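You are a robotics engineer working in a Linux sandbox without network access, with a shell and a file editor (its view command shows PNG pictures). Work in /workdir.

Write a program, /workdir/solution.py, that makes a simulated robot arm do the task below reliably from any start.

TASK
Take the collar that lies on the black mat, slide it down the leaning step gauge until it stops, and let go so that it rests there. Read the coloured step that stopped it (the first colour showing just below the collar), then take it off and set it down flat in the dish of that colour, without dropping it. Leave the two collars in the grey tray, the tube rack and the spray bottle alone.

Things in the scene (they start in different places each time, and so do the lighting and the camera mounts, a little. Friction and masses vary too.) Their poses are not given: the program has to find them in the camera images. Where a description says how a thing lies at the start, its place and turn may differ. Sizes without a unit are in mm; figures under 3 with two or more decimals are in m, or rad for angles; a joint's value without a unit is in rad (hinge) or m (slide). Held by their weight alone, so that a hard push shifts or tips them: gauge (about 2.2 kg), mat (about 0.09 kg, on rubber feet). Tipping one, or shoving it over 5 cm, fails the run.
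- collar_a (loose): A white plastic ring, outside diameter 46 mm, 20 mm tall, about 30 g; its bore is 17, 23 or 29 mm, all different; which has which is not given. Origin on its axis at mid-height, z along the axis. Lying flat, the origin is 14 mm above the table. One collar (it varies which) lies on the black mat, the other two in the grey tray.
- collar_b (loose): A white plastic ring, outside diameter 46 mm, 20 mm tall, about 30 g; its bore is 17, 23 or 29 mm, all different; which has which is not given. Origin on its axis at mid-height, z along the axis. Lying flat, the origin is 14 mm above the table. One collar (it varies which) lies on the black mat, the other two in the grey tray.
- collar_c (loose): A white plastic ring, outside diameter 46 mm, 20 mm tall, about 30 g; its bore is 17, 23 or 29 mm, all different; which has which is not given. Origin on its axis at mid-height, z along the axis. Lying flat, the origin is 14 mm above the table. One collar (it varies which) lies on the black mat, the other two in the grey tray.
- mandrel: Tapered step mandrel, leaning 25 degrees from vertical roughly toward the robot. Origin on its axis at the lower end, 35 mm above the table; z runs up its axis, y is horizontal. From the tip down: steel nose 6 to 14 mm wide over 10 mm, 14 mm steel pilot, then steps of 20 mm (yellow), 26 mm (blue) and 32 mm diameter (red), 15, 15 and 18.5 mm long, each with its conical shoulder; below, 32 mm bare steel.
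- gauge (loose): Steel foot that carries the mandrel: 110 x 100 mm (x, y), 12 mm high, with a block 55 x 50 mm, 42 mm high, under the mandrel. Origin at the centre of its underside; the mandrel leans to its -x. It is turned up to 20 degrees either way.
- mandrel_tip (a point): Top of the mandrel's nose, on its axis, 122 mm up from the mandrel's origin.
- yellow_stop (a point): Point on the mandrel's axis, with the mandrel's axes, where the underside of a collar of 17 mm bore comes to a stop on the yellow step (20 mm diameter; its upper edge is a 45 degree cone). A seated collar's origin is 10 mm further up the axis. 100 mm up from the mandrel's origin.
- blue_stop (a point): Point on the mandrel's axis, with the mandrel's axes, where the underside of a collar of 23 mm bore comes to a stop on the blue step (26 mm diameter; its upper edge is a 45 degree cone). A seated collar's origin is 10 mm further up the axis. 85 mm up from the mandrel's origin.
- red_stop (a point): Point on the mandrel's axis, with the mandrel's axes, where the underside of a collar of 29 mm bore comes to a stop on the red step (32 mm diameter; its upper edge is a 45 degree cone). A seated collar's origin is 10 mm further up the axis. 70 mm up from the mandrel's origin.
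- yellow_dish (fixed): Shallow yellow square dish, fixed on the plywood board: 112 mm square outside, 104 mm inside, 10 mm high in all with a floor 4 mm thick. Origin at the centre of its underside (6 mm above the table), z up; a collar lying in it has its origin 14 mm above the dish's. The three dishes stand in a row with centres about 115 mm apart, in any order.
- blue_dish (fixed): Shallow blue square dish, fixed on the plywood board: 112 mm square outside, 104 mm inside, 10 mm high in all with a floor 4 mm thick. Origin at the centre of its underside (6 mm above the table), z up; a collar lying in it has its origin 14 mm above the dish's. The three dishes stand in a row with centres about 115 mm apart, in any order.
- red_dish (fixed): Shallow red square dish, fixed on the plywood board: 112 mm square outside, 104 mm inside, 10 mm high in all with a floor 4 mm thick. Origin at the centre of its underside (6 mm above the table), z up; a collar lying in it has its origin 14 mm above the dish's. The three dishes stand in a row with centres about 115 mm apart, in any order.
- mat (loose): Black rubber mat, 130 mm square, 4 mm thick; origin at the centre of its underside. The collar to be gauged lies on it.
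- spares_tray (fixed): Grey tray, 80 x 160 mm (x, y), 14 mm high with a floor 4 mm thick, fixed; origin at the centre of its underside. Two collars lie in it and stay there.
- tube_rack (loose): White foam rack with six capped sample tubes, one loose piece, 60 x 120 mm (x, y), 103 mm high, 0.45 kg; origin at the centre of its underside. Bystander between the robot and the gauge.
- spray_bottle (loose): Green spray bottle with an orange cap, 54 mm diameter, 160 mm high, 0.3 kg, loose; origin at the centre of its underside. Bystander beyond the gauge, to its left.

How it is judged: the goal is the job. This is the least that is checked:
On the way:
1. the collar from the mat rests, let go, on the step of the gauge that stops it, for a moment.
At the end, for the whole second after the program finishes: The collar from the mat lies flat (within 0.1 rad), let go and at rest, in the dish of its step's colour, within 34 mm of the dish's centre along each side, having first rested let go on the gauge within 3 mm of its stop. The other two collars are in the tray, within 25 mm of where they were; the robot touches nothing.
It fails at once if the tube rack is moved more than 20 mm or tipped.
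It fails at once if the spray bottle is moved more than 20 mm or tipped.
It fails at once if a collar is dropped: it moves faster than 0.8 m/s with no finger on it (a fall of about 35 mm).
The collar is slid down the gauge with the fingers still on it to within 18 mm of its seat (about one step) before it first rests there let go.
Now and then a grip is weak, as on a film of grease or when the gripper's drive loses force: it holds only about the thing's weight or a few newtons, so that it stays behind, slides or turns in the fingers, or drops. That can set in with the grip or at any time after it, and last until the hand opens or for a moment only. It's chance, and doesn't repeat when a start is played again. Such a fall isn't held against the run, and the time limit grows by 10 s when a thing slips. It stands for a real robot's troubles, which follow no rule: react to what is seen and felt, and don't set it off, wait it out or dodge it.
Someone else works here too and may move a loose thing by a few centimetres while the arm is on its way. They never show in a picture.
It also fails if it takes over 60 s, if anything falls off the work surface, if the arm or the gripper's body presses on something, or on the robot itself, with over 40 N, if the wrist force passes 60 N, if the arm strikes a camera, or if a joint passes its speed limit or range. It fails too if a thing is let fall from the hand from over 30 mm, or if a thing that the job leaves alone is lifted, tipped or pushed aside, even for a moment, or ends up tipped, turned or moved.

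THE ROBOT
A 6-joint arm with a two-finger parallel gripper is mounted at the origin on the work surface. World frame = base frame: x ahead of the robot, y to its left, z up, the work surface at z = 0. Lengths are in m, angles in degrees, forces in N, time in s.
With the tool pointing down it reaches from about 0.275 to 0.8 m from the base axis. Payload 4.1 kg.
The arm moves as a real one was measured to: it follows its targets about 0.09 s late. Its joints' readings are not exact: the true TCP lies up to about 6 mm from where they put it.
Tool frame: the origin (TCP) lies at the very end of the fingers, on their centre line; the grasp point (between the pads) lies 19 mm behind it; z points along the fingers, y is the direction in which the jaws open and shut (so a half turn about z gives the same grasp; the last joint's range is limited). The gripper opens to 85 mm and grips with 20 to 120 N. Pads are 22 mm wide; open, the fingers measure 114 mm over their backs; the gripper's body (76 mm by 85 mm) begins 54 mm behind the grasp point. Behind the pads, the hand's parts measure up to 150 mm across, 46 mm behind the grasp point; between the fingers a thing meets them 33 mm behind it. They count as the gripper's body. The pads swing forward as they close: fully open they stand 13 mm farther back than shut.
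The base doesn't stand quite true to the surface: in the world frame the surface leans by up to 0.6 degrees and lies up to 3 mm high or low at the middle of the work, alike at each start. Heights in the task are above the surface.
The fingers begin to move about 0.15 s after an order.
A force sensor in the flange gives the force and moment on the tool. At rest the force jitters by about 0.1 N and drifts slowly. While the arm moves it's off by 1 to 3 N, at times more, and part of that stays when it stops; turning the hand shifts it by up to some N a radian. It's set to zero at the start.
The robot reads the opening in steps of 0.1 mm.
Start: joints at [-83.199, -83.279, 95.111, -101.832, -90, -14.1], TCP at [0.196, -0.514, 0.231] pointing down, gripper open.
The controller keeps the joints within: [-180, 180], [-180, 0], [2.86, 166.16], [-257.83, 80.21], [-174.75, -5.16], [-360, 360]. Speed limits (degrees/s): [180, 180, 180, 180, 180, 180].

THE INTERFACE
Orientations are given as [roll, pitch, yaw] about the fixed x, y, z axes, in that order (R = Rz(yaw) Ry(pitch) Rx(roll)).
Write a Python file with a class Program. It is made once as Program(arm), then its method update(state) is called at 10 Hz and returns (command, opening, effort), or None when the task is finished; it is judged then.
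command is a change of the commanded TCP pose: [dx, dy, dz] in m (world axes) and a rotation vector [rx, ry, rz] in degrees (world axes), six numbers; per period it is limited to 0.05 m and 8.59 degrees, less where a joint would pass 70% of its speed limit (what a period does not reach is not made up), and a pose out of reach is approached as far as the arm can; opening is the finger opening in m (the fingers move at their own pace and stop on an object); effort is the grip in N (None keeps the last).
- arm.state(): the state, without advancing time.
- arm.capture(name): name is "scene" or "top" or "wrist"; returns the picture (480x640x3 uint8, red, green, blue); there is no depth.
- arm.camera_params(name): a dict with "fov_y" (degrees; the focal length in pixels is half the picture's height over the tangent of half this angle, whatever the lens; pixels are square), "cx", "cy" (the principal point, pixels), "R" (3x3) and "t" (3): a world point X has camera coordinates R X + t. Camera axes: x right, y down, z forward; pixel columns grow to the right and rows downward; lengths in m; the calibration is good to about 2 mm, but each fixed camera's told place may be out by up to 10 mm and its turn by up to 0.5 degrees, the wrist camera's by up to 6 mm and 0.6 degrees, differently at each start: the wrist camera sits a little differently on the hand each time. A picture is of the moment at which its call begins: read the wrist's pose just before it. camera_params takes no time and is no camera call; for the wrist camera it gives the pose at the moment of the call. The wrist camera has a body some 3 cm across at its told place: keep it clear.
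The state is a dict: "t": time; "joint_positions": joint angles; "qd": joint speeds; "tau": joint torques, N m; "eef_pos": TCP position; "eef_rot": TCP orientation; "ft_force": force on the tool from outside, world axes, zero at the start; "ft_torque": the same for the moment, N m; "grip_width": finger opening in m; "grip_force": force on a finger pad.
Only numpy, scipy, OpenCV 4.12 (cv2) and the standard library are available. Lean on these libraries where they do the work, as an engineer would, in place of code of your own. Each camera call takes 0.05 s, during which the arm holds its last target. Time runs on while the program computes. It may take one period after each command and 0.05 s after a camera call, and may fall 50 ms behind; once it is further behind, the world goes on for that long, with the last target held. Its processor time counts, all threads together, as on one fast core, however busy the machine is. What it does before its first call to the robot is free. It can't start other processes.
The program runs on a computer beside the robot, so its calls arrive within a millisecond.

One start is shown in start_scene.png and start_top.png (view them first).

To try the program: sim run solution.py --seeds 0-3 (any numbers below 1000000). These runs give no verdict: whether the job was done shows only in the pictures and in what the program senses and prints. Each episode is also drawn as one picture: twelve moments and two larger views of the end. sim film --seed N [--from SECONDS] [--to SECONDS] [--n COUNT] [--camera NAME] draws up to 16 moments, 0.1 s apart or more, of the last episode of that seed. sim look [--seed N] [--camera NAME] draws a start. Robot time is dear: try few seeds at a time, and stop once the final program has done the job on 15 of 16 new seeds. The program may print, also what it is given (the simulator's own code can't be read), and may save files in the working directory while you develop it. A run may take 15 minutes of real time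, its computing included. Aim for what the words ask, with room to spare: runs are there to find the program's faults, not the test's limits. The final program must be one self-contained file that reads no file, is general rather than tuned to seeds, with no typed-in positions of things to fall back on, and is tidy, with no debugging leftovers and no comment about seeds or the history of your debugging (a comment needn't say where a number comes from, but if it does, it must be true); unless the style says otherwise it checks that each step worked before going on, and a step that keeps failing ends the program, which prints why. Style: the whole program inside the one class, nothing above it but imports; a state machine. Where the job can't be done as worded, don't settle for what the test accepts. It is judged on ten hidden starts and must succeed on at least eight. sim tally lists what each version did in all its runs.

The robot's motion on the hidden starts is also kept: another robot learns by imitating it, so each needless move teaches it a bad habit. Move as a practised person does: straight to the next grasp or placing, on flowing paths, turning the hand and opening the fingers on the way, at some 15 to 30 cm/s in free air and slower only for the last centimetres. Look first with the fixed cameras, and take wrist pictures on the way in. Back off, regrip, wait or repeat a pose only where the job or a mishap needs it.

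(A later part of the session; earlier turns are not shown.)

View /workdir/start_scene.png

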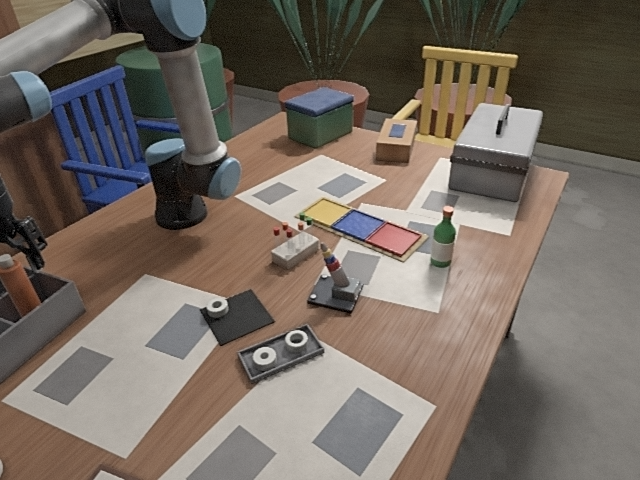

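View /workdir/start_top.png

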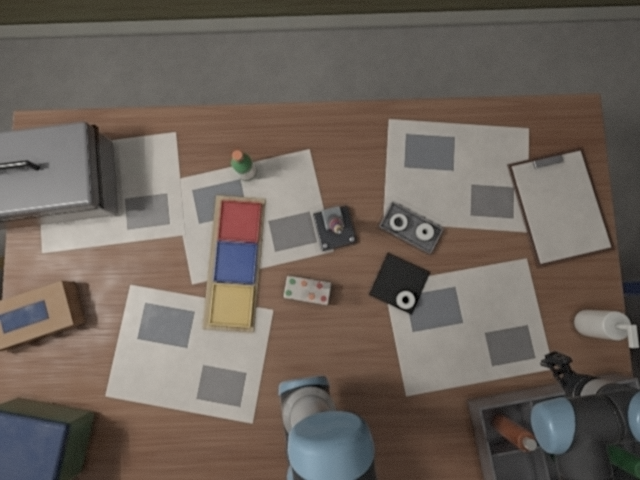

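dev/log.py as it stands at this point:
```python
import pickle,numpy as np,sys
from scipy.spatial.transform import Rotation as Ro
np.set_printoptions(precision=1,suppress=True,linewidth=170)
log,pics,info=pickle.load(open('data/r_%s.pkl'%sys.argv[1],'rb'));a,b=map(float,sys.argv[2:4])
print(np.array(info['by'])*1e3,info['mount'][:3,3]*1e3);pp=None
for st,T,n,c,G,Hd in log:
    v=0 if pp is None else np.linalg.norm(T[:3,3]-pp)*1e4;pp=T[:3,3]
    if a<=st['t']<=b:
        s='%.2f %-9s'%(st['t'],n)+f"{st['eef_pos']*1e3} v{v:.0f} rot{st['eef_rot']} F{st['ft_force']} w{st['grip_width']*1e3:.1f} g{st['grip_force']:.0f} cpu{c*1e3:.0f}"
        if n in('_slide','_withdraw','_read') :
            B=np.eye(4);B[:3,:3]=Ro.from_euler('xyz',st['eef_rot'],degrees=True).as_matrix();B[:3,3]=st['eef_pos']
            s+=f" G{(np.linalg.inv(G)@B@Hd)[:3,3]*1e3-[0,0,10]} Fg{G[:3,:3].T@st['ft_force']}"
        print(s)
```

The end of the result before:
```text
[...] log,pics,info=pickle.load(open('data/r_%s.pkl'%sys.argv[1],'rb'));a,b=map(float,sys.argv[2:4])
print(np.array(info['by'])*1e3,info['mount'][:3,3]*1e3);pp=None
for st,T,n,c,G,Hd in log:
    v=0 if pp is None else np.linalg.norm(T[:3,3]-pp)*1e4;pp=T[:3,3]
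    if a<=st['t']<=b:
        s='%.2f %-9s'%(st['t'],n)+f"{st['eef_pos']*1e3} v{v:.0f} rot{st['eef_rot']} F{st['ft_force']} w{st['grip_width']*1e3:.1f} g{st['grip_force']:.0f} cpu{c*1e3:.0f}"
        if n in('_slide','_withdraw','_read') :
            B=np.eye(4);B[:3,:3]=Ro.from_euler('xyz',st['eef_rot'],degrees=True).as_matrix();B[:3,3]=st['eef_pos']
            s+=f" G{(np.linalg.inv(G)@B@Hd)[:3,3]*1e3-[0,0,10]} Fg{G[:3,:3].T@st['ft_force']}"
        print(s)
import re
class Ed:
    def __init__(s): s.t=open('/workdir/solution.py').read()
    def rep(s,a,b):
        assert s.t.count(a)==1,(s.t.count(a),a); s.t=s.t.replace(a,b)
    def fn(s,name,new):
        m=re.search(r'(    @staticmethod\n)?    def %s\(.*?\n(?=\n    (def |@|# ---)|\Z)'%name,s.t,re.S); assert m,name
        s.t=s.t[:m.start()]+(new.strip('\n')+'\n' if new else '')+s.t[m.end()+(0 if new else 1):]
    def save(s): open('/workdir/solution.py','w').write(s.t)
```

```bash
cd /workdir && cat dev/show.py dev/t7.py dev/rp.py; python3 - <<E
import pickle
log,pics,info=pickle.load(open('data/r_0001_5558.pkl','rb'))
for i,p in enumerate(pics): print(i,p[0],round(p[1]['t'],2))
E
python3 dev/log.py 0001_5558 9.3 13
```

```text
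import pickle,cv2,numpy as np,sys
log,pics,info=pickle.load(open(sys.argv[1],'rb'))[:3]
idx=eval(sys.argv[2]) if len(sys.argv)>2 else np.linspace(0,len(pics)-1,12).astype(int)
ims=[]
for i in idx:
    im=pics[i][3][:,:,::-1].copy();cv2.putText(im,f"{i} {pics[i][0]} {pics[i][1]['t']:.2f}",(5,20),0,.6,(0,255,0),2);ims.append(im)
while len(ims)%3:ims.append(ims[0]*0)
cv2.imwrite('dev/w.png',np.vstack([np.hstack(ims[i:i+3]) for i in range(0,len(ims),3)]))
print([(i,p[0]) for i,p in enumerate(pics)])
from rp import *
import time
for f in sorted(glob.glob('data/r_*.pkl')):
    p,log,pics,info=load(f);p.size=info['size'];p.mount=info['mount'];out=[]
    top,sc=look(p,pics[0]),look(p,pics[1]);p._survey_collars(top);p._survey_gauge(top,sc);p._survey_dishes(top)
    print(f,p.gauge.pose[:2,3]*1e3,np.degrees(p._yaw(p.gauge.pose)));p.held=p._belief(p.GRIPPED.copy(),[1.5,.5,1.5],[1,2,1])
    for pic in pics:
        if pic[0]=='wrist:_carry':
            t=time.time();v=look(p,pic);a=p._track_held(v);b=p._track_gauge(v);print(a,b,p.held.pose[:3,3]*1e3,np.degrees(p.held.pose[:2,2]),p.gauge.pose[:3,3]*1e3,np.degrees(p._yaw(p.gauge.pose)).round(1),round(time.time()-t,3))
        if pic[0]=='scene:_read':
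            p.collar.pose=p._along(p.SEATS[p.size]);print(p.size,p._colour_below_collar(look(p,pic)))
        if pic[0]=='wrist:_deliver':
            p.colour=p.size;p._track_dish(look(p,pic));print('   ',p.dishes[p.size]*1e3)
import sys,pickle,glob,numpy as np,cv2
sys.path.insert(0,'/workdir')
from solution import Program
from scipy.spatial.transform import Rotation as Ro
np.set_printoptions(precision=2,suppress=True,linewidth=170)
class Arm:
    def set(s,pic): s.pic=pic
    def state(s): return s.pic[1]
    def camera_params(s,n): return s.pic[2]
    def capture(s,n): return s.pic[3]
def load(f):
    log,pics,info=pickle.load(open(f,'rb'));p=Program(Arm());return p,log,pics,info
def look(p,pic):
    p.arm.set(pic);p.state=pic[1];return p._look(pic[0].split(':')[0])
def draw(p,v,cam,seg,box,z=4):
    q=p._project(cam,seg).mean(1);lo=np.array(box[:2])
    im=cv2.warpAffine(v.image[:,:,::-1].astype('u1'),np.array([[z,0,-z*lo[0]],[0,z,-z*lo[1]]],float),(box[2]*z,box[3]*z),flags=cv2.INTER_CUBIC)
    for a in q:cv2.circle(im,tuple(((a-lo)*z).round().astype(int).tolist()),2,(0,255,0),-1)
    return im
0 top:_survey 0.0
1 scene:_survey 0.05
2 wrist:_reach 0.3
3 wrist:_reach 0.65
4 wrist:_reach 1.0
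5 wrist:_reach 1.35
6 wrist:_reach 1.7
7 wrist:_reach 1.95
8 wrist:_reach 2.2
9 wrist:_carry 3.25
10 wrist:_carry 3.6
11 wrist:_carry 3.95
12 wrist:_carry 4.3
13 wrist:_search 5.25
14 top:_search 5.3
15 scene:_search 5.35
16 wrist:_reach 5.77
17 wrist:_reach 6.12
18 wrist:_reach 6.47
19 wrist:_reach 6.72
20 wrist:_reach 6.97
21 wrist:_reach 7.22
22 wrist:_carry 8.37
23 wrist:_carry 8.72
24 wrist:_carry 9.07
25 wrist:_carry 9.42
26 wrist:_carry 9.67
27 wrist:_carry 9.92
28 wrist:_carry 10.17
29 wrist:_carry 10.42
30 wrist:_read 12.47
31 scene:_read 12.52
32 wrist:_deliver 13.97
33 wrist:_deliver 14.32
34 wrist:_deliver 14.67
35 wrist:_deliver 15.02
36 wrist:_deliver 15.37
37 wrist:_leave 17.92
[[786. 178. 160.  35.]
 [472.  30. 103.  25.]
 [446.  46. 103.  25.]
 [444. -34. 103.  25.]
 [412. -36. 103.  25.]] [ 0.5 -0.3 -5.6]
9.32 _carry   [530.1  13.  174.1] v284 rot[179.4 -22.1  -9.1] F[ 0.5 -0.5 -0.2] w45.0 g36 cpu0
9.42 _carry   [532.8  41.  182.5] v183 rot[179.4 -24.2  -8.3] F[-0.5 -0.6 -1.3] w45.0 g36 cpu40
9.57 _carry   [536.2  68.5 185.6] v134 rot[179.4 -25.1  -7.7] F[ 0.1 -1.  -0.1] w45.0 g36 cpu0
9.67 _carry   [539.2  83.2 182.2] v82 rot[179.3 -25.1  -7.2] F[-0.4 -0.2  0.5] w45.0 g36 cpu39
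9.82 _carry   [543.   93.5 175.3] v46 rot[179.2 -25.1  -6.8] F[0.5 0.2 0.6] w45.0 g36 cpu0
9.92 _carry   [545.9  95.3 169.7] v43 rot[179.1 -25.1  -6.7] F[0.2 1.3 0.3] w45.0 g36 cpu37
10.07 _carry   [548.7  94.4 165.8] v56 rot[179.1 -25.1  -6.7] F[0.3 0.8 0.6] w45.0 g36 cpu0
10.17 _carry   [552.2  93.  163.8] v47 rot[179.  -25.   -6.9] F[0.7 1.1 0.4] w45.0 g36 cpu38
10.32 _carry   [555.7  91.9 159.5] v41 rot[178.9 -25.   -6.9] F[0.  0.3 0.9] w45.0 g36 cpu0
10.42 _carry   [558.   91.3 156.1] v36 rot[178.8 -24.9  -6.9] F[0.4 0.8 0.5] w45.0 g36 cpu31
10.57 _carry   [560.2  90.9 152.4] v31 rot[178.7 -24.8  -6.9] F[ 0.7  0.1 -0.4] w45.0 g36 cpu0
10.67 _slide   [561.7  90.8 149.6] v45 rot[178.6 -24.8  -6.8] F[ 0.2 -0.1 -0.4] w45.0 g36 cpu0 G[-0.3 -0.1  6.6] Fg[ 0.  -0.1 -0.5]
10.77 _slide   [563.7  90.5 147.4] v0 rot[178.6 -24.9  -6.8] F[-13.    0.3  25.2] w45.0 g38 cpu0 G[ 0.7 -0.1  3.8] Fg[-1.6 -1.5 28.3]
10.87 _slide   [565.2  90.4 145.5] v45 rot[178.6 -24.9  -6.8] F[-1.4 -0.6 -3.2] w45.0 g36 cpu0 G[ 1.2 -0.   1.4] Fg[-2.6 -0.8 -2.4]
10.97 _slide   [564.9  90.2 141.9] v1 rot[178.5 -24.7  -6.8] F[-5.5 -0.8  2.1] w45.0 g36 cpu0 G[-0.4 -0.2 -1.8] Fg[-4.1 -1.4  4.1]
11.07 _slide   [565.9  90.1 139.2] v45 rot[178.5 -24.7  -6.8] F[-4.6 -0.1  1.3] w45.0 g36 cpu0 G[-0.7 -0.2 -4.6] Fg[-3.6 -0.7  3.1]
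11.17 _slide   [566.6  90.  137.6] v45 rot[178.5 -24.7  -6.8] F[-3.8 -0.5  0.3] w45.0 g36 cpu0 G[-0.7 -0.2 -6.4] Fg[-3.3 -1.   1.8]
11.27 _slide   [568.   89.7 133.6] v36 rot[178.5 -24.6  -6.7] F[-4.4 -0.7 -0. ] w45.0 g36 cpu0 G[ -1.   -0.2 -10.6] Fg[-3.9 -1.2  1.7]
11.37 _slide   [569.6  89.5 129.7] v20 rot[178.5 -24.6  -6.8] F[-4.7  0.1 -0.3] w45.0 g36 cpu0 G[ -1.1  -0.2 -14.8] Fg[-4.3 -0.5  1.6]
11.47 _slide   [571.   89.3 127.1] v1 rot[178.5 -24.7  -6.8] F[-8.4  0.5  8.6] w45.0 g37 cpu0 G[ -0.9  -0.3 -17.8] Fg[-4.2 -0.6 11.2]
11.57 _slide   [571.8  89.1 126.1] v1 rot[178.5 -24.8  -6.8] F[-7.5  0.5 10.3] w45.0 g37 cpu1 G[ -0.6  -0.3 -19. ] Fg[-2.7 -0.5 12.5]
11.67 _read    [571.8  89.1 126. ] v0 rot[178.5 -24.8  -6.8] F[-7.5  0.6 10.8] w45.0 g37 cpu0 G[ -0.6  -0.3 -19.1] Fg[-2.5 -0.5 12.9]
11.77 _read    [571.8  89.1 126.1] v0 rot[178.5 -24.8  -6.8] F[-7.5  0.4 10.3] w45.0 g37 cpu0 G[ -0.6  -0.3 -19.1] Fg[-2.6 -0.6 12.4]
11.87 _read    [571.7  89.1 125.7] v0 rot[178.6 -24.7  -6.8] F[0.2 0.4 0.4] w50.9 g0 cpu0 G[ -0.8  -0.3 -19.3] Fg[0.3 0.4 0.3]
11.97 _read    [571.7  89.1 125.5] v0 rot[178.6 -24.7  -6.8] F[0.4 0.4 0.1] w65.4 g0 cpu0 G[ -0.9  -0.3 -19.5] Fg[ 0.4  0.4 -0. ]
12.07 _read    [571.7  89.1 125.4] v0 rot[178.6 -24.7  -6.8] F[0.5 0.1 0.2] w68.0 g0 cpu0 G[ -0.9  -0.3 -19.6] Fg[ 0.5  0.2 -0. ]
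12.17 _read    [571.7  89.1 125.4] v0 rot[178.6 -24.7  -6.8] F[0.5 0.2 0.6] w68.0 g0 cpu0 G[ -1.   -0.3 -19.6] Fg[0.6 0.2 0.3]
12.27 _read    [571.6  89.1 125.4] v0 rot[178.6 -24.7  -6.8] F[0.5 0.3 0.5] w68.0 g0 cpu0 G[ -1.   -0.3 -19.6] Fg[0.6 0.3 0.3]
12.37 _read    [571.7  89.1 125.4] v0 rot[178.6 -24.7  -6.8] F[0.5 0.1 0.2] w68.0 g0 cpu0 G[ -0.9  -0.3 -19.6] Fg[0.5 0.2 0. ]
12.47 _read    [571.7  89.1 125.4] v0 rot[178.6 -24.7  -6.8] F[0.4 0.3 0.3] w68.0 g0 cpu19 G[ -0.9  -0.3 -19.6] Fg[0.5 0.3 0.2]
12.67 _read    [571.6  89.1 125.4] v0 rot[178.6 -24.7  -6.8] F[0.7 0.4 0.3] w68.0 g0 cpu0 G[ -1.   -0.3 -19.6] Fg[ 0.7  0.5 -0. ]
12.77 _grip    [571.7  89.1 125.5] v0 rot[178.6 -24.7  -6.8] F[0.5 0.4 0.5] w68.0 g0 cpu0
12.87 _grip    [571.7  89.1 125.4] v0 rot[178.6 -24.7  -6.8] F[0.5 0.1 0.6] w68.0 g0 cpu0
12.97 _grip    [571.7  89.1 125.4] v0 rot[178.6 -24.7  -6.8] F[0.7 0.2 0.4] w62.2 g0 cpu0
```

```bash
cd /workdir/dev && cat > t15.py <<'E'
from rp import *
import os; os.chdir('/workdir')
p,log,pics,info=load('data/r_%s.pkl'%sys.argv[1]);p.size=info['size'];p.mount=info['mount']
ims=[]
for i in eval(sys.argv[2]):
    pic=pics[i];v=look(p,pic)
    G=[l[4] for l in log if l[0]['t']>=pic[1]['t']-0.01][0]
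    cam=v.world@G; seg=p._gauge_outline(p._eye(cam))
    ims.append(draw(p,v,cam,seg,(80,0,480,440),2))
while len(ims)%2: ims.append(ims[0]*0)
cv2.imwrite('dev/w.png',np.vstack([np.hstack(ims[i:i+2]) for i in range(0,len(ims),2)]))
E
python3 t15.py 0001_5558 "[25,26,27,29]"
```

View /workdir/dev/w.png

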